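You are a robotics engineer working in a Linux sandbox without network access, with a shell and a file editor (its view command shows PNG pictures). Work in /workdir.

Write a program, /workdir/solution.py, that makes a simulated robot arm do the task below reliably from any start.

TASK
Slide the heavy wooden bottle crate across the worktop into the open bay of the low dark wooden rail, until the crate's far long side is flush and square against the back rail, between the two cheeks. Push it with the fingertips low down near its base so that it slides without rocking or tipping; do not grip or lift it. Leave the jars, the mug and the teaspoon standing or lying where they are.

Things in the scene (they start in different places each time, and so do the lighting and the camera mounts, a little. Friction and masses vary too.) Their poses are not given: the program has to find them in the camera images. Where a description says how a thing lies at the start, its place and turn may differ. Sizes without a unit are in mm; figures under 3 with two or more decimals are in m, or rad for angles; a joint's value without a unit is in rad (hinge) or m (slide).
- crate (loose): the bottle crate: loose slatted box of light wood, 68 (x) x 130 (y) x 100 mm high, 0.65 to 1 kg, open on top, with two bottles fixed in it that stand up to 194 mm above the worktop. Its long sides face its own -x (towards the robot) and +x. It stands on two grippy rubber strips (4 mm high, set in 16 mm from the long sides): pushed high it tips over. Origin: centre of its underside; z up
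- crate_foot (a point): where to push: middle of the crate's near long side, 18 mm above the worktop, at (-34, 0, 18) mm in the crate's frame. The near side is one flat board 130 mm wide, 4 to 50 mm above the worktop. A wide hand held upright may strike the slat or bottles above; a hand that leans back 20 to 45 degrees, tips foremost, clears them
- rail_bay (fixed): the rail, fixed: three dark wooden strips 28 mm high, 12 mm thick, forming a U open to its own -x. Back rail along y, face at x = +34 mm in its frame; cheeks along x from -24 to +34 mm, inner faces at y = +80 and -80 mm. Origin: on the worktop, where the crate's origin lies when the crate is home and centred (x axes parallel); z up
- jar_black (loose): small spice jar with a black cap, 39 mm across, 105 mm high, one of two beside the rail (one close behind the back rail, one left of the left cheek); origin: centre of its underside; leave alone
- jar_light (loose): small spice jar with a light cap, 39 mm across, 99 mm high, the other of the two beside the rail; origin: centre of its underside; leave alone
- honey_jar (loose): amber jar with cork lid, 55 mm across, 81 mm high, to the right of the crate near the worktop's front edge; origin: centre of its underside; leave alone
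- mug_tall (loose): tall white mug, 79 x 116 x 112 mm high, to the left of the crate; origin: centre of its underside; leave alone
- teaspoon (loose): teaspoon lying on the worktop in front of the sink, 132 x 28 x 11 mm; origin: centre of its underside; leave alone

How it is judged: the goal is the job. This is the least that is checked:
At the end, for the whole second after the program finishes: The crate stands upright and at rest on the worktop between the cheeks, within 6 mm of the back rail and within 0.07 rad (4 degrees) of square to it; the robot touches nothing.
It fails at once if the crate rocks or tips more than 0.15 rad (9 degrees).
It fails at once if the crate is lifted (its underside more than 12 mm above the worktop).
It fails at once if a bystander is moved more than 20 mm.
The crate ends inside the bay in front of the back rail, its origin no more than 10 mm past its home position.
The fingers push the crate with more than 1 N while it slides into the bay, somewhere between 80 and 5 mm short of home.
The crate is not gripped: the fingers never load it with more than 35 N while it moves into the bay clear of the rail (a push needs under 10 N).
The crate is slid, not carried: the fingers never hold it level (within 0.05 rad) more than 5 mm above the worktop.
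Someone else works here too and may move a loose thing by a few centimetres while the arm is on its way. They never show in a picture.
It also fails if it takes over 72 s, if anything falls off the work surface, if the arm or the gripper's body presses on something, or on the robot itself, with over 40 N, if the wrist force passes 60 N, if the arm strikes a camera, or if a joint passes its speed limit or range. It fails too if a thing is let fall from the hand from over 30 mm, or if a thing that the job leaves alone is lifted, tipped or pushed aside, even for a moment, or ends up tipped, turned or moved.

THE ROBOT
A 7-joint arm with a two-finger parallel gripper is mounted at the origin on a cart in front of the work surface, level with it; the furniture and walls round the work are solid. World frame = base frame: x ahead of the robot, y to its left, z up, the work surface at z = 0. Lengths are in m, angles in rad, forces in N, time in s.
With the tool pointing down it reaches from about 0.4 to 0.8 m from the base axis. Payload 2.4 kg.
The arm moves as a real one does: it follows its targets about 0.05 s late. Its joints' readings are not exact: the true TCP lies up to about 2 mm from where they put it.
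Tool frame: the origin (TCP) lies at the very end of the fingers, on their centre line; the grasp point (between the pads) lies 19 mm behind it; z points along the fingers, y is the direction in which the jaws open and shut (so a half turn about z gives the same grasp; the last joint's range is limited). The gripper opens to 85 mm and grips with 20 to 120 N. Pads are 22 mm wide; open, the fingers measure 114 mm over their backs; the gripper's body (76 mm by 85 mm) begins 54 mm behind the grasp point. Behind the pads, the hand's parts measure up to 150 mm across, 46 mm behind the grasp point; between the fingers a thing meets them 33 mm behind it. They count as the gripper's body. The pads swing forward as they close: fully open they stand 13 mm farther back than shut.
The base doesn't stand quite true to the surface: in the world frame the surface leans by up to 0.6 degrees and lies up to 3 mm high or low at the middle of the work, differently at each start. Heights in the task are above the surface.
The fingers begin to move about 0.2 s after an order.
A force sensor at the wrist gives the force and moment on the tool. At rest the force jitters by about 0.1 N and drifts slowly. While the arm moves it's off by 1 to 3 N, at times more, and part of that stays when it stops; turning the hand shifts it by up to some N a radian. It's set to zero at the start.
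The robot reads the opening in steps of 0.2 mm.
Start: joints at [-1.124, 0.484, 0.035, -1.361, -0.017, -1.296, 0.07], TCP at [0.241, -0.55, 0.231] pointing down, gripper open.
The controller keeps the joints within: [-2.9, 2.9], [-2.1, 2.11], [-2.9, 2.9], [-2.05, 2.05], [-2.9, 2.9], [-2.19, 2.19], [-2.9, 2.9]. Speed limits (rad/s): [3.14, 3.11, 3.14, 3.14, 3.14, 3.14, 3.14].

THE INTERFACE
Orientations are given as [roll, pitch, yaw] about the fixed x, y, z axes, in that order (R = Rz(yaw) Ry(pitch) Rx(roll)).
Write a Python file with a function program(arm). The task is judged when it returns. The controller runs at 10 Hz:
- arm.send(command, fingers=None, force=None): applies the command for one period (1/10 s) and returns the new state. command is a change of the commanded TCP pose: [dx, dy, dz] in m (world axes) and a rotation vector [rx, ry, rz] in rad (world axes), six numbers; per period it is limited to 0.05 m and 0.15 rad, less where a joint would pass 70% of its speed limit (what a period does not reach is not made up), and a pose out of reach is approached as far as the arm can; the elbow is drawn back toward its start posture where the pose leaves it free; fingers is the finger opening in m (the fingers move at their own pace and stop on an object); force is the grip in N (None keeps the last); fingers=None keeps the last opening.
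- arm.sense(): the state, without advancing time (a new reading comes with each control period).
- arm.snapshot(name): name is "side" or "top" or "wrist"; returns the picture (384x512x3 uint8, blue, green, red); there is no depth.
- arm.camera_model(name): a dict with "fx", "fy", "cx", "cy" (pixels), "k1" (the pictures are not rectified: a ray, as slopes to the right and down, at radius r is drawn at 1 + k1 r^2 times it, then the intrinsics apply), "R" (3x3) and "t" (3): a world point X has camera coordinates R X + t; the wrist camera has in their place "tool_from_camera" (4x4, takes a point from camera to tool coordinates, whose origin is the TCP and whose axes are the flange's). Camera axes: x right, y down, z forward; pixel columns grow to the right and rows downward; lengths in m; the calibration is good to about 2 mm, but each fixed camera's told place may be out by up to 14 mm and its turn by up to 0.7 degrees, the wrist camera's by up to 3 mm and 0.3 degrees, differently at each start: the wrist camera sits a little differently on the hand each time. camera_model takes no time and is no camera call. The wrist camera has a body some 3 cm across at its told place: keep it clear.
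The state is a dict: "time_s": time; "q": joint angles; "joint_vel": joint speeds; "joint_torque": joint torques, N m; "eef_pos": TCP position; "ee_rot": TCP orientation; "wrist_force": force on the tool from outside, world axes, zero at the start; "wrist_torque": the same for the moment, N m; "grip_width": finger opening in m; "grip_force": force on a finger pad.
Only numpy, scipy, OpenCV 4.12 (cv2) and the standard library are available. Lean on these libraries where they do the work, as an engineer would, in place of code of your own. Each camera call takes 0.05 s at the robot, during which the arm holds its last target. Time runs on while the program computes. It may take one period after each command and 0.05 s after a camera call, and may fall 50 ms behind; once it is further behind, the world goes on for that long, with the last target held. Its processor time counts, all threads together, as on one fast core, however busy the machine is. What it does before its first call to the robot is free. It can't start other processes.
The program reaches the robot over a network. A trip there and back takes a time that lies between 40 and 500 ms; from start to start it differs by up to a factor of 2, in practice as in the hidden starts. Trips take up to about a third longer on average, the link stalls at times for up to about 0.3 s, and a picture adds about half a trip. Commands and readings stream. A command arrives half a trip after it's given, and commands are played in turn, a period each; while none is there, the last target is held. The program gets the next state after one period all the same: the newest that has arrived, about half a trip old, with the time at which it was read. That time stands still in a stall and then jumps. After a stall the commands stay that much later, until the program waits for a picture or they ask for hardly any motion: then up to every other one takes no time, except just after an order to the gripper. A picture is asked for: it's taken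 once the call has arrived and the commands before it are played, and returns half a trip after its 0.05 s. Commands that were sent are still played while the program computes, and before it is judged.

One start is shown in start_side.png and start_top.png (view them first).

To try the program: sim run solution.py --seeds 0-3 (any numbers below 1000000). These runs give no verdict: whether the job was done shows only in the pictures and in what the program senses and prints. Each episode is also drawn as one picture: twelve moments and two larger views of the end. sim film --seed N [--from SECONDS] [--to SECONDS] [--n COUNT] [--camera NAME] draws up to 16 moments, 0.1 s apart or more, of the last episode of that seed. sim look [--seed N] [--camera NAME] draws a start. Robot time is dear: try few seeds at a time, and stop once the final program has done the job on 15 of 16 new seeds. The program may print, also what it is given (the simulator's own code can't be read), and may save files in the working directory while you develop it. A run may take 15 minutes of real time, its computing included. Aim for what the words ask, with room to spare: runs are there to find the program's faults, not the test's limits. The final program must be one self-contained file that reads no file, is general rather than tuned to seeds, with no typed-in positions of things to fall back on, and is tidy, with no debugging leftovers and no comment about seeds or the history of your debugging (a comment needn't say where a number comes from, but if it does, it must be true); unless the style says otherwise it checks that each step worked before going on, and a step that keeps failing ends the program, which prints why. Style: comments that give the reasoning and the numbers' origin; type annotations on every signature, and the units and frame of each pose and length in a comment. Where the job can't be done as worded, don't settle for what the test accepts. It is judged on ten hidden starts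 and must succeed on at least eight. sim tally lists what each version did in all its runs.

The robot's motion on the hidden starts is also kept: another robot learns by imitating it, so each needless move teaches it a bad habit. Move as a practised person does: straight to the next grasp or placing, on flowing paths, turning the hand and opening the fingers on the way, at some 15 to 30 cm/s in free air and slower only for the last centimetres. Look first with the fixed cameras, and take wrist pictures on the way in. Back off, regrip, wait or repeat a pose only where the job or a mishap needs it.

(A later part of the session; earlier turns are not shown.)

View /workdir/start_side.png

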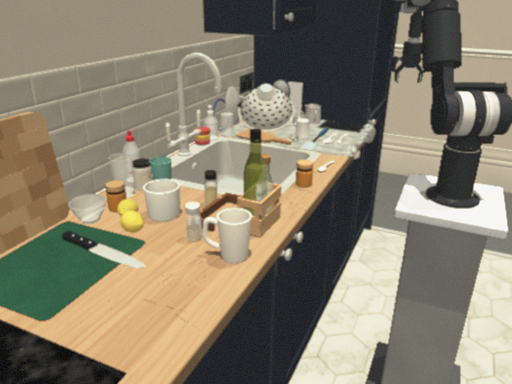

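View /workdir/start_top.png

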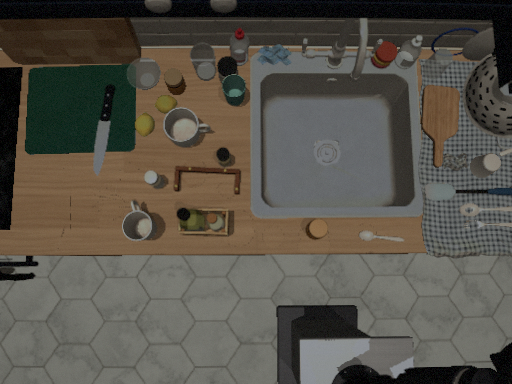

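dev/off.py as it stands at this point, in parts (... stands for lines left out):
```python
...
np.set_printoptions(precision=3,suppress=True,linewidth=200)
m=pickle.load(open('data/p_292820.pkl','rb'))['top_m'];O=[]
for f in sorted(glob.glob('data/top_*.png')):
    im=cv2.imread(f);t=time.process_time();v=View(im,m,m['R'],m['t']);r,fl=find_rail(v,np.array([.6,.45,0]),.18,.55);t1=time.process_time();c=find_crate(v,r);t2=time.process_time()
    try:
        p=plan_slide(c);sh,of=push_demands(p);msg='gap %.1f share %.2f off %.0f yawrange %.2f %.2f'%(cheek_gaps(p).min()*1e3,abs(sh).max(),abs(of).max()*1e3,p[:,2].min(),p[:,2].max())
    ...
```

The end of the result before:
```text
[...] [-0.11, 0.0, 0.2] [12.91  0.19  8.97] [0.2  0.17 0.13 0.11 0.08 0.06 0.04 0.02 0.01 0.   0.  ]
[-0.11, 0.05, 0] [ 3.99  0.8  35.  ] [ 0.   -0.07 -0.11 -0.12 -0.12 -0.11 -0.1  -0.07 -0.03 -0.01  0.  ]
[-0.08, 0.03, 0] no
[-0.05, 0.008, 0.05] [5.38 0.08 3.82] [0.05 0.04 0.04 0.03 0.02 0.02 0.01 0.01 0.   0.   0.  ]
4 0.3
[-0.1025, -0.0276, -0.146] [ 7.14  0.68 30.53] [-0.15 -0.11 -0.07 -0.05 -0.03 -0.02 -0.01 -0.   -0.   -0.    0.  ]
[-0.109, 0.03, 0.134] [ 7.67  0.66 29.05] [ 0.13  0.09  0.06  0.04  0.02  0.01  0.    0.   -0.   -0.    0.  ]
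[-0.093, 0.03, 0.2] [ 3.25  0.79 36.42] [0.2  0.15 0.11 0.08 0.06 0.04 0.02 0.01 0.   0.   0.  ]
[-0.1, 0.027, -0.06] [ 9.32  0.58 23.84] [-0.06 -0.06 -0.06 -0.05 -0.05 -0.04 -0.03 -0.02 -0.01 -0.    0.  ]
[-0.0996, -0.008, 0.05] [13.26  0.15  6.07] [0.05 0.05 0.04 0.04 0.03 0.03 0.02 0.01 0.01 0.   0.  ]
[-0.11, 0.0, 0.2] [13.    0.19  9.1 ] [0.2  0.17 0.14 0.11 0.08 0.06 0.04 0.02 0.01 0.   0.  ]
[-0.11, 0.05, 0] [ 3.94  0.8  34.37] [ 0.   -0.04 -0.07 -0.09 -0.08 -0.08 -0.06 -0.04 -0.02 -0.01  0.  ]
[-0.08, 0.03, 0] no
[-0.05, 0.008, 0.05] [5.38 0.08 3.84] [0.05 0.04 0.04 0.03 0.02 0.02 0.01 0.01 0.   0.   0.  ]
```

```bash
cd /workdir; cat > solution.py <<'E'
"""Slide the bottle crate into the rail's bay with the tips of the two open fingers.

The overhead camera finds the rail and the crate. Its mount may be out by centimetres, but that
error is common to both, so it gives the crate's pose *relative to the rail* well. One wrist
picture on the way in fixes the rail in the robot's own frame. Two fingertips 85 mm apart then
steer the crate like a flat pusher, and the wrist force tells when it is seated.

Units are m, rad, N and s. Poses:
  planar pose  [x, y, yaw] of the rail or the crate, in the frame named where it is used;
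  hand pose    [x, y, z, yaw, lean] in the world frame: the point midway between the fingertips'
               leading edges, the heading of the push, and the hand's lean back from upright.
"""
from __future__ import annotations

from typing import Any

import cv2
import numpy as np
from scipy.interpolate import BSpline
from scipy.ndimage import uniform_filter1d
from scipy.optimize import least_squares, minimize
from scipy.spatial.transform import Rotation

Array = np.ndarray
cv2.setNumThreads(1)  # all threads' time is charged, so more of them gain nothing

# Sizes from the task's description (m, in the thing's own frame).
CRATE_X, CRATE_Y, CRATE_H = 0.034, 0.065, 0.100  # half depth, half length, height
MOUTH_X, BACK_X, CHEEK_Y = -0.024, 0.034, 0.080  # cheeks' tips, back rail's face, cheeks' faces
STRIP, RAIL_H = 0.012, 0.028                     # thickness and height of the rail's strips

# The rubber strips, 16 mm in from the long sides, taken as two feet each (m, crate frame). A push
# 20 mm up against a friction of about 0.4 shifts a fifth of the weight to the far strip.
FEET = np.array([[0.018, 0.050], [0.018, -0.050], [-0.018, 0.050], [-0.018, -0.050]])
FOOT_LOADS = np.array([0.35, 0.35, 0.15, 0.15])

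# Marks measured in camera pictures (m, in the thing's own frame).
SCREWS = np.array([[0.040, 0.050], [0.040, -0.050], [-0.012, 0.086], [-0.012, -0.086]])
SCREW_Z = 0.029                                 # brass heads, 7 mm across, on top of the rail
RIM = 0.005                                     # width of the crate's bright top edge
CORK_Y, CORK_Z, CORK_R = -0.029, 0.194, 0.0125  # cork of the small bottle
CAP_Y, CAP_Z, CAP_R = 0.028, 0.270, 0.015       # black cap of the green bottle, whose top is at 0.28

# Leading edge of the open fingertips (m, tool frame): half the pads' 22 mm width to the front,
# and as far behind the TCP as they measure by touch.
TIP = np.array([0.011, 0.0, -0.0164])
# At this lean (rad, 37 degrees) the gripper's body and the wrist camera both stay behind the
# plane of the crate's near side.
PUSH_LEAN = 0.65
# Height (m) of the push above the worktop. The pads' lower corners hang 22 mm * sin(lean) = 13 mm
# below the pushing edge, which leaves 7 mm for the errors in the worktop's height and the TCP.
PUSH_Z = 0.020
# Gap (m) kept to the crate until the last look at it: more than the few centimetres by which
# someone may have moved it.
STAND_OFF = 0.060

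PERIOD = 0.1           # s per command
ACCELERATION = 0.6     # m/s^2
FREE_SPEED = 0.30      # m/s in the open
NEAR_SPEED = 0.18      # m/s beside the crate
APPROACH_SPEED = 0.11  # m/s for the last centimetres
TOUCH_SPEED = 0.03     # m/s, too slow to rock the crate
SLIDE_SPEED = 0.05     # m/s
# Against the rail the force measures about 9 N per mm commanded, and the news of it comes some
# 0.3 s late. This speed (m/s), and this lead (m) of the command over the newest reading, hold the
# overshoot to about 20 N.
SEAT_SPEED, MAX_LEAD = 0.007, 0.0025
SEAT_WINDOW = 0.004    # m before home from which the rail may be met, given the camera's error
SEAT_FORCE = 4.0       # N over the sliding force, clear of the sensor's 1 to 3 N error in motion
JAM_FORCE = 18.0       # N; a free slide needs under 10
# Half of the 6 mm and 0.07 rad that the task allows; the rest is for the camera's error.
GAP_OK, SKEW_OK = 0.003, 0.035
ATTEMPTS = 3


class Failure(Exception):
    """A step did not work; the message says why."""


# ---------------------------------------------------------------------------------- geometry

def place(pose: Array, points: Array) -> Array:
    """Take points [x, y] (m) from a planar pose's own frame to the frame the pose is given in."""
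    c, s = np.cos(pose[..., 2]), np.sin(pose[..., 2])
    x, y = points[..., 0], points[..., 1]
    return np.stack([pose[..., 0] + c * x - s * y, pose[..., 1] + s * x + c * y], -1)


def compose(frame: Array, pose: Array) -> Array:
    """Express planar poses given in `frame` in the frame that `frame` is given in."""
    return np.concatenate([place(frame, pose), frame[..., 2:] + pose[..., 2:]], -1)


def inverse(pose: Array) -> Array:
    """Invert planar poses."""
    return compose(pose * [0.0, 0.0, -1.0], pose * [-1.0, -1.0, 0.0])


def grid(half: float, step: float) -> Array:
    """Square grid of points [x, y] (m) out to +-half; x grows with the row, y with the column."""
    count = round(half / step)
    axis = np.arange(-count, count + 1) * step
    return np.stack(np.meshgrid(axis, axis, indexing="ij"), -1)


def describe(crate: Array) -> str:
    """Put a crate pose in the rail's frame into words."""
    return (f"crate {-crate[0] * 1000:.1f} mm short of home, {crate[1] * 1000:+.1f} mm to the left, "
            f"turned {np.degrees(crate[2]):+.1f} deg")


# ------------------------------------------------------------------------------------ vision

class View:
    """One picture, and the camera's pose: a world point X is at rot X + shift (m) in its frame."""

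    def __init__(self, picture: Array, model: dict[str, Any], rot: Array, shift: Array) -> None:
        self.model, self.rot, self.shift = model, rot, shift
        # Differences of logarithms do not depend on how strong the light is, so one template
        # serves in sun and shade. The offset of 8 grey levels tames the noise in black pixels.
        blue, green, red = cv2.split(np.log(picture.astype(np.float32) + 8))
        self.channels = {"light": (red + green) / 2, "red": red - green,
                         "green": 2 * green - red - blue}

    def centre(self) -> Array:
        """The world point [x, y] (m) where the camera's axis meets the worktop."""
        origin, axis = -self.rot.T @ self.shift, self.rot[2]
        return (origin - axis * origin[2] / axis[2])[:2]

    def pixels(self, points: Array, z: float) -> Array:
        """Pixel [column, row] of world points [x, y] at height z (m)."""
        m = self.model
        ray = points @ self.rot[:, :2].T + self.rot[:, 2] * z + self.shift
        slope = ray[..., :2] / ray[..., 2:]
        slope *= 1 + m["k1"] * (slope ** 2).sum(-1, keepdims=True)
        return slope * [m["fx"], m["fy"]] + [m["cx"], m["cy"]]

    def sample(self, channel: str, points: Array, z: float) -> Array:
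        """A channel's values at a 2-D array of world points [x, y] at height z (m)."""
        return cv2.remap(self.channels[channel], self.pixels(points, z).astype(np.float32), None,
                         cv2.INTER_CUBIC, borderMode=cv2.BORDER_REPLICATE)


def overhead_view(arm: Any) -> View:
    """Take a picture with the fixed camera above the worktop."""
    model = arm.camera_model("top")
    return View(arm.snapshot("top"), model, model["R"], model["t"])


def wrist_view(arm: Any) -> View:
    """Take a wrist picture; the arm must be at rest, so that its state belongs to the picture."""
    picture, model, state = arm.snapshot("wrist"), arm.camera_model("wrist"), arm.sense()
    world_from_tool = np.eye(4)
    world_from_tool[:3, :3] = Rotation.from_euler("xyz", state["ee_rot"]).as_matrix()
    world_from_tool[:3, 3] = state["eef_pos"]
    camera_from_world = np.linalg.inv(world_from_tool @ model["tool_from_camera"])
    return View(picture, model, camera_from_world[:3, :3], camera_from_world[:3, 3])


# A template is a list of layers (channel, height in m, weights on a grid in the thing's frame).
# Each layer is matched at its own height, which takes out the parallax.
Template = list[tuple[str, float, Array]]
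CELL = 0.0025  # m per template cell, about one pixel of the overhead camera


def inside(depth: Array) -> Array:
    """Anti-aliased mask of a shape, from each cell's depth (m) inside its outline."""
    return np.clip(depth / CELL + 0.5, 0.0, 1.0)


def contrast(mask: Array, surround: Array) -> Array:
    """Weights that give the mean over a mask less the mean over its surround."""
    return (mask / mask.sum() - surround / surround.sum()).astype(np.float32)


def rail_template() -> Template:
    """The rail is a U redder and darker than the worktop; its outline is taken at half height."""
    x, y = np.moveaxis(grid(0.120, CELL), -1, 0)
    outer = np.minimum.reduce([x - MOUTH_X, BACK_X + STRIP - x, CHEEK_Y + STRIP - abs(y)])
    depth = np.minimum(outer, np.maximum(x - BACK_X, abs(y) - CHEEK_Y))
    weights = contrast(inside(depth), inside(depth + 0.012) - inside(depth + 0.004))
    # Shadows are dark too, so darkness counts for less than colour.
    return [("red", RAIL_H / 2, weights), ("light", RAIL_H / 2, -0.3 * weights)]


def crate_template() -> Template:
    """The crate is a bright rim round green glass, with a red cork and a black cap above it."""
    x, y = np.moveaxis(grid(0.100, CELL), -1, 0)
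    depth = np.minimum(CRATE_X - abs(x), CRATE_Y - abs(y))

    def band(start: float, end: float) -> Array:
        return inside(depth - start) - inside(depth - end)

    def disc(centre_y: float, radius: float) -> Array:
        within = radius - np.hypot(x, y - centre_y)
        return contrast(inside(within), inside(within + 0.007) - inside(within + 0.001))

    # The green bottle hides much of the rim's left end, so the cork and the cap are needed to fix
    # the crate sideways. The green and the black are strong, and weighted down to match the rest.
    return [("light", CRATE_H, contrast(band(0, RIM), band(-0.007, -0.002) + band(0.007, 0.012))),
            ("green", CRATE_H, 0.3 * contrast(inside(depth - RIM), band(-0.020, -0.008))),
            ("red", CORK_Z, disc(CORK_Y, CORK_R)),
            ("light", CAP_Z, -0.2 * disc(CAP_Y, CAP_R))]


RAIL_TEMPLATE, CRATE_TEMPLATE = rail_template(), crate_template()


def match(view: View, template: Template, guess: Array, reach: float, turn: float) -> Array:
    """Best planar pose (world) of a template within +-reach (m) and +-turn (rad) of a guess."""
    size = len(template[0][2])
    middle = (size - 1) / 2
    points = place(guess, grid((middle + round(reach / CELL)) * CELL, CELL))
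    planes = cv2.merge([view.sample(channel, points, z) for channel, z, _ in template])
    weights = cv2.merge([layer for _, _, layer in template])
    # Steps of at most 0.07 rad leave the ends of either thing within about 3 mm of their place.
    angles = np.linspace(-turn, turn, 2 * int(np.ceil(turn / 0.07)) + 1)
    scores = []
    for angle in angles:
        rotation = cv2.getRotationMatrix2D((middle, middle), np.degrees(angle), 1.0)
        turned = cv2.warpAffine(weights, rotation, (size, size))
        scores.append(cv2.matchTemplate(planes, turned, cv2.TM_CCORR))
    best, row, column = np.unravel_index(np.argmax(scores), np.shape(scores))
    return compose(guess, np.r_[grid(reach, CELL)[row, column], angles[best]])


def find_screw(view: View, rail: Array, screw: Array) -> tuple[Array, float]:
    """Pixel and contrast of the screw near `screw` (m, rail frame), for a rough rail (world)."""
    step = 0.0005  # m
    offsets = grid(0.018, step)
    points = place(rail, screw + offsets)
    patch = cv2.GaussianBlur(view.sample("light", points, SCREW_Z), (0, 0), 0.0015 / step)
    # A screw is brighter than its strip 7 mm further along either way; bare worktop is not.
    along, apart = int(abs(screw[1]) < CHEEK_Y), round(0.007 / step)
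    score = patch - np.maximum(np.roll(patch, apart, along), np.roll(patch, -apart, along))
    score[np.linalg.norm(offsets, axis=-1) > 0.009] = 0.0
    weight = np.maximum(score - score.max() / 2, 0.0) + 1e-9
    return view.pixels(np.average(points, (0, 1), weight), SCREW_Z), float(score.max())


def find_rail(view: View, guess: Array, reach: float, turn: float) -> tuple[Array, float]:
    """The rail's planar pose and the worktop's height (m) there, both in the world frame."""
    rough = match(view, RAIL_TEMPLATE, guess, reach, turn)
    pixels, strength = map(np.array, zip(*(find_screw(view, rough, s) for s in SCREWS)))
    seen = strength > 0.2  # a screw in plain view gives about 0.5 or more
    if seen.sum() < 3:
        raise Failure("the rail is not in the picture: fewer than three of its screws show")

    def misfit(fit: Array) -> Array:
        error = view.pixels(place(fit[:3], SCREWS[seen]), SCREW_Z + fit[3]) - pixels[seen]
        # The worktop is within about 3 mm of z = 0; being that far off costs as much as a pixel.
        return np.append(error, fit[3] / 0.003)

    result = least_squares(misfit, np.append(rough, 0.0), x_scale=[1, 1, 10, 1])
    if np.abs(result.fun[:-1]).max() > 1.5:
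        raise Failure("the screws in the picture do not fit the rail's pattern")
    return result.x[:3], float(result.x[3])


def find_crate(view: View, rail: Array) -> Array:
    """The crate's planar pose in the rail's frame; `rail` is where this camera puts the rail."""
    # Search from home to 0.2 m before it, which is about where the worktop ends.
    rough = match(view, CRATE_TEMPLATE, compose(rail, np.array([-0.09, 0.0, 0.0])), 0.11, 0.55)

    # Refine on the rim, probing its centre line and one rim's width to either side.
    corners = np.array([[1, 1], [-1, 1], [-1, -1], [1, -1]]) * (np.r_[CRATE_X, CRATE_Y] - RIM / 2)
    outward = np.array([[0, 1], [-1, 0], [0, -1], [1, 0]])
    centre_line = np.linspace(corners, np.roll(corners, -1, 0), 34)[2:-2]
    probes = np.array([(centre_line + k * RIM * outward).reshape(-1, 2) for k in (0, -1, 1)])
    unit = np.array([0.001, 0.001, 0.02])  # each of these moves the rim by about 1 mm

    def cost(change: Array) -> float:
        on, *beside = view.sample("light", place(rough + change * unit, probes), CRATE_H)
        # Leaning on the brighter side keeps a shadow's edge from passing for the rim, and tanh
        # keeps a few glaring points from ruling the fit.
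        ridge = on - (np.max(beside, 0) + np.mean(beside, 0)) / 2
        return -float(np.tanh(ridge / 0.4).mean())

    result = minimize(cost, np.zeros(3), method="Nelder-Mead", bounds=[(-4, 4)] * 3, options={
        "initial_simplex": np.vstack([np.zeros(3), 1.5 * np.eye(3)]), "xatol": 0.1, "fatol": 1e-3})
    if -result.fun < 0.15:  # the rim gives about 0.5, and about 0.3 in deep shade
        raise Failure("the crate is not in the picture in front of the rail")
    return compose(inverse(rail), rough + result.x * unit)


# ---------------------------------------------------------------------------------- planning

def cheek_gaps(crate: Array) -> Array:
    """Gaps (m, negative in collision) between the cheeks and crate poses in the rail's frame.

    There is a row for each far corner of the crate and for each cheek's tip, a column per pose.
    """
    gaps = []
    for side in (1.0, -1.0):
        corner = place(crate, np.array([CRATE_X, side * CRATE_Y]))
        tip = place(inverse(crate), np.array([MOUTH_X, side * CHEEK_Y]))
        gaps += [np.maximum(MOUTH_X - corner[:, 0], CHEEK_Y - side * corner[:, 1]),
                 np.maximum(abs(tip[:, 0]) - CRATE_X, side * tip[:, 1] - CRATE_Y)]
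    return np.array(gaps)


def push_demands(crate: Array) -> tuple[Array, Array]:
    """What a path of crate poses (rail frame) asks of the fingers at each step.

    Returns the sideways share of the force, which friction must carry, and where along the near
    side (m from its middle) the force must act, which must lie between the fingers. In a slow
    slide the fingers just balance the friction at the feet, which opposes each foot's motion.
    """
    forward, sideways, turn = compose(inverse(crate[:-1]), crate[1:]).T[:, :, None]
    x, y = FEET.T
    slip = np.array([forward - turn * y, sideways + turn * x])
    fx, fy = FOOT_LOADS * slip / (np.linalg.norm(slip, axis=0) + 1e-9)
    push = np.maximum(fx.sum(1), 0.05)
    return fy.sum(1) / push, (y * fx - (x + CRATE_X) * fy).sum(1) / push


def plan_slide(start: Array) -> Array:
    """Crate poses (rail frame) from `start` to just short of home, clear of the cheeks."""
    u = np.linspace(0.0, 1.0, 41)
    x = start[0] + u * max(-SEAT_WINDOW - start[0], 0.001)
    if start[0] > MOUTH_X:
        # Well inside the bay there is no room to steer, and the back rail squares the crate.
        return np.c_[x, np.full_like(u, start[1]), start[2] * (1 - u)]
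    # A centred crate has 15 mm on either side; one already between the cheeks keeps what it has.
    wanted_gap = 0.014
    if start[0] + CRATE_X > MOUTH_X:
        wanted_gap = float(np.clip(cheek_gaps(start[None]).min(), 0.006, wanted_gap))
    basis = BSpline.design_matrix(u, np.r_[0, 0, np.linspace(0, 1, 7), 1, 1], 2).toarray()

    def path(free: Array) -> Array:
        # Spline points of [y, yaw]. The last two are alike, so the path ends straight and square.
        end = [free[-1], 0.0]
        return np.c_[x, basis @ np.vstack([start[1:], free[:-1].reshape(-1, 2), end, end])]

    def cost(free: Array) -> Array:
        crate = path(free)
        share, offset = push_demands(crate)
        bend = np.diff(crate[:, 2]) / np.diff(x)  # rad/m
        # Each term is divided by an amount that is easy to live with. The cubes are soft walls
        # inside what the fingers can give, and the differences keep the path smooth.
        return np.concatenate([
            np.minimum(cheek_gaps(crate).ravel() - wanted_gap, 0.0) / 0.0015,
            share / 0.3, (share / 0.5) ** 3, np.diff(share) / 0.1,
            offset / 0.02, (offset / 0.028) ** 3, np.diff(offset) / 0.01,
            bend / 5.0, np.diff(bend) / 0.5])

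    straight = np.append(np.linspace(start[1:], [0.0, 0.0], 7)[1:-1], 0.0)
    scale = np.append(np.tile([0.01, 0.1], 5), 0.01)
    crate = path(least_squares(cost, straight, x_scale=scale, ftol=1e-3, max_nfev=25).x)
    share, offset = push_demands(crate)
    # The pads' friction on the crate measures about 1.0, and their outer edges are near +-49 mm.
    if cheek_gaps(crate).min() < 0.001 or abs(share).max() > 0.95 or abs(offset).max() > 0.049:
        raise Failure(f"no push from behind steers the crate in from here: {describe(start)}")
    return crate


def hand_behind(crate: Array, gap: float, z: float, lean: float, left: float = 0.0) -> Array:
    """Hand poses `gap` before the near side of crate poses (world), `left` of its middle (m)."""
    x, y, yaw = compose(crate, np.array([-CRATE_X - gap, left, 0.0])).T
    return np.stack(np.broadcast_arrays(x, y, z, yaw, lean), -1)


def heading(hand: Array) -> Array:
    """The change of a hand pose that moves it 1 m straight ahead, level."""
    return np.array([np.cos(hand[3]), np.sin(hand[3]), 0.0, 0.0, 0.0])


def wrist_radius(hand: Array) -> Array:
    """Distance (m) from the base's axis to the wrist joint, 0.30 m up the hand, for hand poses.

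    With the hand low the elbow cannot fold enough for much less than 0.38 m, and the joints race
    near that limit (both figures from a fit of the arm's links to its joint readings).
    """
    x, y, _, yaw, lean = hand.T
    behind = 0.30 * np.sin(lean)
    return np.hypot(x - behind * np.cos(yaw), y - behind * np.sin(yaw))


def curve(*control: Array) -> Array:
    """Hand poses along the Bezier curve with the given hand poses as control points."""
    knots = np.repeat([0.0, 1.0], len(control))
    return BSpline(knots, np.array(control), len(control) - 1)(np.linspace(0.0, 1.0, 100))


def timed(path: Array, speed: Array | float, end_speed: float = 0.0) -> Array:
    """One hand pose per period along a path from rest, within a speed limit (m/s) at each pose."""
    # A turn counts as the travel of a point 0.15 m from the fingertips, such as the camera.
    steps = np.linalg.norm(np.diff(path, axis=0) * [1, 1, 1, 0.15, 0.15], axis=1) + 1e-9
    distance = np.r_[0.0, np.cumsum(steps)]
    limit = np.broadcast_to(speed, distance.shape).copy()
    limit[0], limit[-1] = 0.0, end_speed
    # The speed at a pose is the highest from which every limit can be met (v^2 = v0^2 + 2 a d).
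    speeds = np.sqrt((limit ** 2 + 2 * ACCELERATION * abs(distance - distance[:, None])).min(1))
    times = np.r_[0.0, np.cumsum(2 * steps / (speeds[:-1] + speeds[1:]))]
    ticks = np.linspace(0.0, times[-1], int(np.ceil(times[-1] / PERIOD)) + 1)
    return np.column_stack([np.interp(ticks[1:], times, column) for column in path.T])


# ------------------------------------------------------------------------------------ motion

class Hand:
    """Turns hand poses into the arm's relative commands, and keeps the last pose commanded."""

    def __init__(self, arm: Any) -> None:
        self.arm = arm
        self.resync()

    def measured(self) -> Array:
        """The hand pose according to the newest state."""
        state = self.arm.sense()
        tip = state["eef_pos"] + Rotation.from_euler("xyz", state["ee_rot"]).apply(TIP)
        return np.r_[tip, state["ee_rot"][2], -state["ee_rot"][1]]

    def resync(self) -> None:
        """At rest, carry on from the measured pose: motion that was clipped is not made up."""
        state = self.arm.sense()
        self.pose = self.measured()
        # TCP position (m) and orientation in the world frame.
        self.tcp, self.rot = state["eef_pos"], Rotation.from_euler("xyz", state["ee_rot"])

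    def step(self, pose: Array) -> Array:
        """Command a hand pose for one period; returns the wrist force (N, world frame)."""
        rot = Rotation.from_euler("xyz", [np.pi, -pose[4], pose[3]])
        tcp = pose[:3] - rot.apply(TIP)
        state = self.arm.send(np.r_[tcp - self.tcp, (rot * self.rot.inv()).as_rotvec()])
        self.pose, self.tcp, self.rot = pose, tcp, rot
        return state["wrist_force"]

    def move(self, path: Array, speed: Array | float) -> None:
        """Follow hand poses through free air at `speed` (m/s) and come softly to rest."""
        poses = np.vstack([path[0], timed(path, speed), path[-1]])
        # Averaging over three periods rounds off the starts and ends of the speed ramps.
        for pose in uniform_filter1d(poses, 3, axis=0, mode="nearest"):
            self.step(pose)

    def check_arrival(self) -> None:
        """After a move and a picture, confirm that the hand is about where it was sent."""
        miss = np.linalg.norm((self.measured() - self.pose)[:3])
        if miss > 0.04:  # m; the next move takes up anything less
            raise Failure(f"the hand stopped {miss * 1000:.0f} mm from where it was sent")
        self.resync()


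def swing_to_viewpoint(hand: Hand, crate: Array) -> None:
    """Swing round the base to where the wrist camera sees the rail past the crate (world)."""
    # The fingertips stay higher than the bottles, and from the right these hide no screw.
    viewpoint = hand_behind(crate, STAND_OFF, 0.29, 0.36, left=-0.09)
    # A straight line would pass too near the base, so the path bows out to 0.52 m from it. The
    # hand leans late, as leaning draws the wrist towards the base as well.
    middle = (hand.pose + viewpoint) / 2
    middle[:2] *= 2 * 0.52 / np.linalg.norm(middle[:2]) - 1
    middle[4] = 0.0
    path = curve(hand.pose, middle, viewpoint)
    # The shoulder has to swing round as the wrist comes in, so the last stretch slows down.
    progress = np.linspace(0.0, 1.0, len(path))
    hand.move(path, np.interp(progress, [0.75, 1.0], [FREE_SPEED, 0.15]))


def descend_behind(hand: Hand, crate: Array, floor: float) -> None:
    """Come down behind the crate (world) to just over the worktop, whose height is `floor` (m)."""
    # To keep the wrist away from the base, the last of the lean is left for the approach, and for
    # a crate that stands near the base so is the last of the turn.
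    ready = hand_behind(crate, STAND_OFF, floor + 0.045, 0.52)
    ready[3] -= np.interp(wrist_radius(ready), [0.36, 0.41], [0.35, 0.0])
    above = hand_behind(crate, STAND_OFF, floor + 0.140, 0.48, left=-0.03)
    above[3] = ready[3]
    hand.move(curve(hand.pose, above, ready), NEAR_SPEED)


def slide_crate(hand: Hand, rail: Array, floor: float, crate: Array) -> list[float] | None:
    """Push the crate (rail frame) to just short of home in the rail (world), in one motion.

    Returns the pushing force (N) at each period, or None if a jam cut the push short.
    """
    plan = plan_slide(crate)
    crates, z = compose(rail, plan), floor + PUSH_Z
    slide = hand_behind(crates, 0.0, z, PUSH_LEAN)
    # Near the base the hand gives up the little lean it can spare before the camera would come
    # within about 5 mm of the green bottle, which lets the wrist stay further out.
    slide[:, 4] -= np.interp(wrist_radius(slide).min(), [0.385, 0.40], [0.05, 0.0])
    # The fingers are lined up, level and slow 8 mm before the crate, twice the error in its place.
    lined_up = hand_behind(crates[0], 0.008, z, slide[0, 4] - 0.02)
    low = hand_behind(crates[0], 0.025, z, 0.0)
    low[3:] = (hand.pose[3:] + lined_up[3:]) / 2
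    approach = curve(hand.pose, low, lined_up)
    touch = np.linspace(lined_up, slide[0], 10)[1:-1]

    # Ease from the touch up to the sliding speed; slow down where a cheek passes close, so that a
    # jam is felt sooner, and again over the last 15 mm.
    travel = plan[:, 0] - plan[0, 0]
    slide_speed = np.minimum.reduce([
        np.interp(travel, [0.003, 0.012], [TOUCH_SPEED, SLIDE_SPEED]),
        np.interp(cheek_gaps(plan).min(0), [0.004, 0.010], [SLIDE_SPEED / 3, SLIDE_SPEED]),
        np.interp(travel[-1] - travel, [0.0, 0.015], [SEAT_SPEED, SLIDE_SPEED])])
    speed = np.r_[np.linspace(APPROACH_SPEED, 2 * TOUCH_SPEED, len(approach)),
                  np.full(len(touch), TOUCH_SPEED), slide_speed]

    tare, loads = hand.arm.sense()["wrist_force"], []
    for pose in timed(np.vstack([approach, touch, slide]), speed, SEAT_SPEED):
        force = hand.step(pose)
        if np.linalg.norm((force - tare)[:2]) > JAM_FORCE:
            return None
        loads.append(float(-force @ heading(pose)[:3]))
    return loads


def seat_crate(hand: Hand, loads: list[float]) -> bool:
    """Creep on after the slide, whose forces (N) are `loads`; returns whether the rail was felt."""
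    ahead, stride = heading(hand.pose), SEAT_SPEED * PERIOD
    end = hand.pose @ ahead + 3 * SEAT_WINDOW  # m along the heading, as is `reached`
    periods_held = 0
    for _ in range(50):  # about three times what the distance needs
        reached = hand.measured() @ ahead
        if reached > end - stride:
            break
        advance = np.clip(min(reached + MAX_LEAD, end) - hand.pose @ ahead, 0.0, stride)
        loads.append(float(-hand.step(hand.pose + advance * ahead) @ ahead[:3]))
        # The sliding force drifts by a few N, so the rail shows as a rise over its recent level.
        if loads[-1] > np.median(loads[-7:-1]) + SEAT_FORCE:
            return True
        # Still behind after a trip and a stall (0.8 s) means that a command was clipped.
        periods_held = periods_held + 1 if advance < stride / 4 else 0
        if periods_held > 8:
            hand.resync()
            periods_held = 0
    return False


def withdraw(hand: Hand) -> None:
    """Draw the fingers straight off the crate, then 45 mm back and 25 mm up, clear of it."""
    back = -heading(hand.pose)
    clear = hand.pose + 0.045 * back + [0.0, 0.0, 0.025, 0.0, 0.0]
    hand.move(curve(hand.pose, hand.pose + 0.03 * back, clear), NEAR_SPEED)


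# -------------------------------------------------------------------------------------- task

def is_home(crate: Array) -> bool:
    """Whether a crate pose in the rail's frame is flush, square and between the cheeks."""
    return abs(crate[0]) < GAP_OK and abs(crate[2]) < SKEW_OK and abs(crate[1]) < CHEEK_Y - 0.060


def do_job(arm: Any) -> None:
    """Bring the crate home, or raise Failure."""
    view = overhead_view(arm)
    # The rail is looked for over the worktop's whole depth round the middle of the picture, open
    # towards the robot. `rail_overhead` is its world pose as this camera's told mount has it.
    rail_overhead, _ = find_rail(view, np.r_[view.centre(), 0.0], 0.32, 0.55)
    crate = find_crate(view, rail_overhead)
    print("start:", describe(crate))

    hand = Hand(arm)
    swing_to_viewpoint(hand, compose(rail_overhead, crate))
    view = wrist_view(arm)
    hand.check_arrival()
    # The overhead camera's 14 mm and 0.7 degrees put the rail up to 31 mm from its true place.
    rail, floor = find_rail(view, rail_overhead, 0.04, 0.03)

    descend_behind(hand, compose(rail, crate), floor)
    # Look again just before touching, in case someone has moved the crate meanwhile.
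    crate = find_crate(overhead_view(arm), rail_overhead)
    print("before the push:", describe(crate))
    for _ in range(ATTEMPTS):
        hand.check_arrival()
        loads = slide_crate(hand, rail, floor, crate)
        if loads is None:
            print("the push met resistance early")
        elif not seat_crate(hand, loads):
            print("the back rail was not felt")
        withdraw(hand)
        crate = find_crate(overhead_view(arm), rail_overhead)
        print("after the push:", describe(crate))
        if is_home(crate):
            return
    raise Failure(f"the crate is not home after {ATTEMPTS} pushes")


def program(arm: Any) -> None:
    """Entry point: do the job and say how it went."""
    try:
        do_job(arm)
        print("done: the crate is home")
    except Failure as reason:
        print("gave up:", reason)
E
python3 - <<'E'
s=open('/workdir/solution.py').read()
s=s.replace('''    return abs(crate[0]) < GAP_OK and abs(crate[2]) < SKEW_OK and abs(crate[1]) < CHEEK_Y - 0.060''','''    between = abs(crate[1]) < CHEEK_Y - CRATE_Y + GAP_OK
    return bool(between and abs(crate[0]) < GAP_OK and abs(crate[2]) < SKEW_OK)''')
open('/workdir/solution.py','w').write(s)
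E
for s in $(seq 50 73); do sim look --seed $s --camera top | sed 's/picture: //' | xargs -I{} mv {} data/top_$s.png; done
sed -i 's/np.array(\[.6,.45,0\]),.18/np.r_[v.centre(),0],.32/' dev/off.py; export OMP_NUM_THREADS=1; python3 dev/off.py; python3 dev/feas.py | tail -4; awk 'length>101' solution.py
```

View /workdir/pics/many.png

```text
10 [ 0.606  0.43  -0.018] [-0.108 -0.023  0.125] gap 12.0 share 0.38 off 16 yawrange 0.00 0.13 t 0.25 0.14 0.07
11 [ 0.568  0.427 -0.105] [-0.119  0.027 -0.151] gap 12.5 share 0.31 off 13 yawrange -0.15 0.00 t 0.21 0.14 0.05
12 [ 0.565  0.42  -0.079] [-0.1   -0.027 -0.145] gap 6.9 share 0.70 off 31 yawrange -0.14 0.01 t 0.22 0.14 0.06
13 [0.622 0.413 0.022] [-0.125  0.028 -0.209] gap 12.6 share 0.23 off 9 yawrange -0.21 0.00 t 0.22 0.13 0.04
14 [0.578 0.432 0.266] [-0.104  0.003  0.081] gap 13.3 share 0.15 off 7 yawrange 0.00 0.08 t 0.20 0.15 0.04
15 [ 0.581  0.406 -0.079] [-0.108 -0.02  -0.071] gap 10.9 share 0.48 off 21 yawrange -0.07 0.01 t 0.18 0.13 0.04
16 [0.595 0.415 0.038] [-0.104 -0.028  0.123] gap 10.6 share 0.53 off 22 yawrange 0.00 0.13 t 0.23 0.12 0.06
17 [0.644 0.385 0.057] [-0.122 -0.008  0.055] gap 13.7 share 0.05 off 2 yawrange 0.00 0.06 t 0.21 0.12 0.03
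18 [ 0.56   0.437 -0.061] [-0.093  0.007  0.018] gap 13.0 share 0.24 off 11 yawrange -0.02 0.02 t 0.22 0.13 0.04
19 [ 0.56   0.424 -0.059] [-0.113  0.014  0.011] gap 12.8 share 0.28 off 12 yawrange -0.02 0.01 t 0.21 0.13 0.03
20 [0.575 0.43  0.118] [-0.114 -0.029  0.175] gap 11.9 share 0.40 off 16 yawrange 0.00 0.18 t 0.21 0.14 0.05
21 [ 0.564  0.476 -0.093] [-0.104  0.029 -0.15 ] gap 10.3 share 0.54 off 22 yawrange -0.15 0.00 t 0.22 0.14 0.06
22 [0.582 0.427 0.146] [-0.109  0.03   0.132] gap 7.7 share 0.65 off 29 yawrange -0.00 0.13 t 0.21 0.14 0.06
23 [ 0.579  0.491 -0.084] [-0.104  0.019 -0.125] gap 12.2 share 0.33 off 13 yawrange -0.12 0.00 t 0.23 0.15 0.06
24 [0.574 0.429 0.101] [-0.11   0.005 -0.177] gap 13.2 share 0.08 off 4 yawrange -0.18 0.00 t 0.23 0.15 0.04
25 [0.622 0.421 0.021] [-0.123 -0.021  0.111] gap 12.9 share 0.21 off 9 yawrange 0.00 0.12 t 0.24 0.16 0.07
26 [0.546 0.413 0.187] [-0.099  0.005 -0.138] gap 13.6 share 0.03 off 2 yawrange -0.14 0.00 t 0.30 0.19 0.04
27 [0.572 0.454 0.006] [-0.096  0.016 -0.115] gap 12.2 share 0.37 off 15 yawrange -0.12 0.00 t 0.30 0.17 0.05
28 [ 0.577  0.497 -0.068] [-0.123 -0.011  0.169] gap 14.0 share 0.01 off 0 yawrange 0.00 0.17 t 0.23 0.16 0.04
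29 [0.578 0.404 0.004] [-0.119 -0.027 -0.055] gap 11.2 share 0.49 off 21 yawrange -0.06 0.05 t 0.28 0.18 0.07
30 [0.57  0.436 0.114] [-0.1    0.021 -0.151] gap 12.0 share 0.40 off 16 yawrange -0.15 0.00 t 0.27 0.18 0.07
31 [0.614 0.427 0.069] [-0.105  0.013  0.048] gap 12.5 share 0.34 off 15 yawrange -0.02 0.05 t 0.27 0.17 0.06
32 [0.56  0.438 0.029] [-0.104  0.027  0.05 ] gap 9.0 share 0.60 off 26 yawrange -0.03 0.05 t 0.27 0.18 0.06
33 [0.541 0.429 0.006] [-0.105 -0.006  0.015] gap 13.4 share 0.11 off 5 yawrange 0.00 0.03 t 0.26 0.18 0.04
50 [0.582 0.417 0.272] [-0.117  0.008  0.001] gap 13.4 share 0.13 off 5 yawrange -0.03 0.00 t 0.24 0.15 0.04
51 [ 0.578  0.448 -0.033] [-0.102 -0.018  0.074] gap 12.0 share 0.39 off 16 yawrange 0.00 0.08 t 0.23 0.15 0.06
52 [ 0.568  0.444 -0.092] [-0.107  0.028 -0.199] gap 11.6 share 0.43 off 17 yawrange -0.20 0.00 t 0.22 0.14 0.05
53 [0.595 0.431 0.258] [-0.121  0.014  0.093] gap 12.7 share 0.28 off 13 yawrange -0.03 0.09 t 0.24 0.14 0.04
54 [ 0.573  0.467 -0.085] [-0.119 -0.025  0.187] gap 12.7 share 0.25 off 10 yawrange 0.00 0.19 t 0.21 0.15 0.05
55 [0.568 0.478 0.004] [-0.109  0.013  0.181] gap 11.8 share 0.43 off 19 yawrange 0.00 0.18 t 0.23 0.14 0.04
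56 [ 0.603  0.421 -0.038] [-0.107  0.015 -0.002] gap 12.4 share 0.34 off 14 yawrange -0.03 0.00 t 0.22 0.13 0.05
57 [0.551 0.414 0.036] [-0.11  -0.018  0.072] gap 12.6 share 0.30 off 12 yawrange 0.00 0.08 t 0.24 0.15 0.04
58 [ 0.577  0.445 -0.029] [-0.1   -0.024 -0.141] gap 8.0 share 0.65 off 29 yawrange -0.14 0.00 t 0.20 0.13 0.05
59 [0.573 0.434 0.06 ] [-0.117 -0.023  0.169] gap 12.4 share 0.25 off 10 yawrange 0.00 0.17 t 0.25 0.19 0.06
60 [ 0.577  0.396 -0.03 ] [-0.106 -0.024 -0.187] gap 8.6 share 0.64 off 29 yawrange -0.19 0.01 t 0.29 0.18 0.08
61 [0.621 0.396 0.198] [-0.112  0.03   0.169] gap 8.0 share 0.65 off 29 yawrange -0.02 0.17 t 0.29 0.19 0.08
62 [0.552 0.43  0.012] [-0.103  0.026  0.139] gap 7.7 share 0.65 off 29 yawrange 0.00 0.14 t 0.28 0.18 0.06
63 [0.573 0.43  0.094] [-0.117 -0.018 -0.083] gap 11.7 share 0.40 off 17 yawrange -0.08 0.00 t 0.23 0.13 0.04
64 [0.565 0.41  0.022] [-0.097 -0.022  0.03 ] gap 10.2 share 0.55 off 23 yawrange 0.00 0.05 t 0.21 0.13 0.04
65 [ 0.592  0.442 -0.005] [-0.096  0.004 -0.181] gap 13.1 share 0.10 off 5 yawrange -0.18 0.00 t 0.21 0.13 0.03
66 [0.57  0.434 0.154] [-0.109  0.022 -0.034] gap 11.7 share 0.41 off 17 yawrange -0.06 0.00 t 0.22 0.14 0.05
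67 [0.581 0.389 0.006] [-0.105 -0.001 -0.054] gap 13.7 share 0.07 off 3 yawrange -0.05 0.00 t 0.21 0.12 0.03
68 [0.544 0.421 0.121] [-0.093  0.012  0.01 ] gap 12.2 share 0.39 off 16 yawrange -0.01 0.01 t 0.22 0.12 0.03
69 [0.569 0.427 0.201] [-0.11   0.02  -0.038] gap 12.0 share 0.37 off 16 yawrange -0.06 0.00 t 0.19 0.13 0.05
70 [0.6   0.446 0.262] [-0.103 -0.005 -0.199] gap 12.6 share 0.30 off 14 yawrange -0.20 0.00 t 0.22 0.14 0.04
71 [ 0.577  0.429 -0.059] [-0.1    0.008  0.146] gap 12.1 share 0.35 off 16 yawrange 0.00 0.15 t 0.20 0.12 0.04
72 [ 0.585  0.462 -0.087] [-0.124  0.006 -0.144] gap 13.7 share 0.03 off 2 yawrange -0.14 0.00 t 0.19 0.12 0.03
73 [0.553 0.474 0.245] [-0.108 -0.018 -0.132] gap 11.4 share 0.48 off 21 yawrange -0.13 0.01 t 0.22 0.14 0.06
0 120 120 [ 4.959  9.099 12.591] [0.304 0.601 0.729] [13.032 26.626 34.336]
0.02 119 120 [ 1.098  6.924 12.246] [0.347 0.694 0.82 ] [14.665 30.084 37.792]
0.03 113 120 [ 1.035  5.147 11.709] [0.421 0.743 0.851] [17.725 33.264 36.849]
0.04 95 116 [ 1.189  4.098 11.162] [0.469 0.766 0.859] [20.151 33.818 38.35 ]
```

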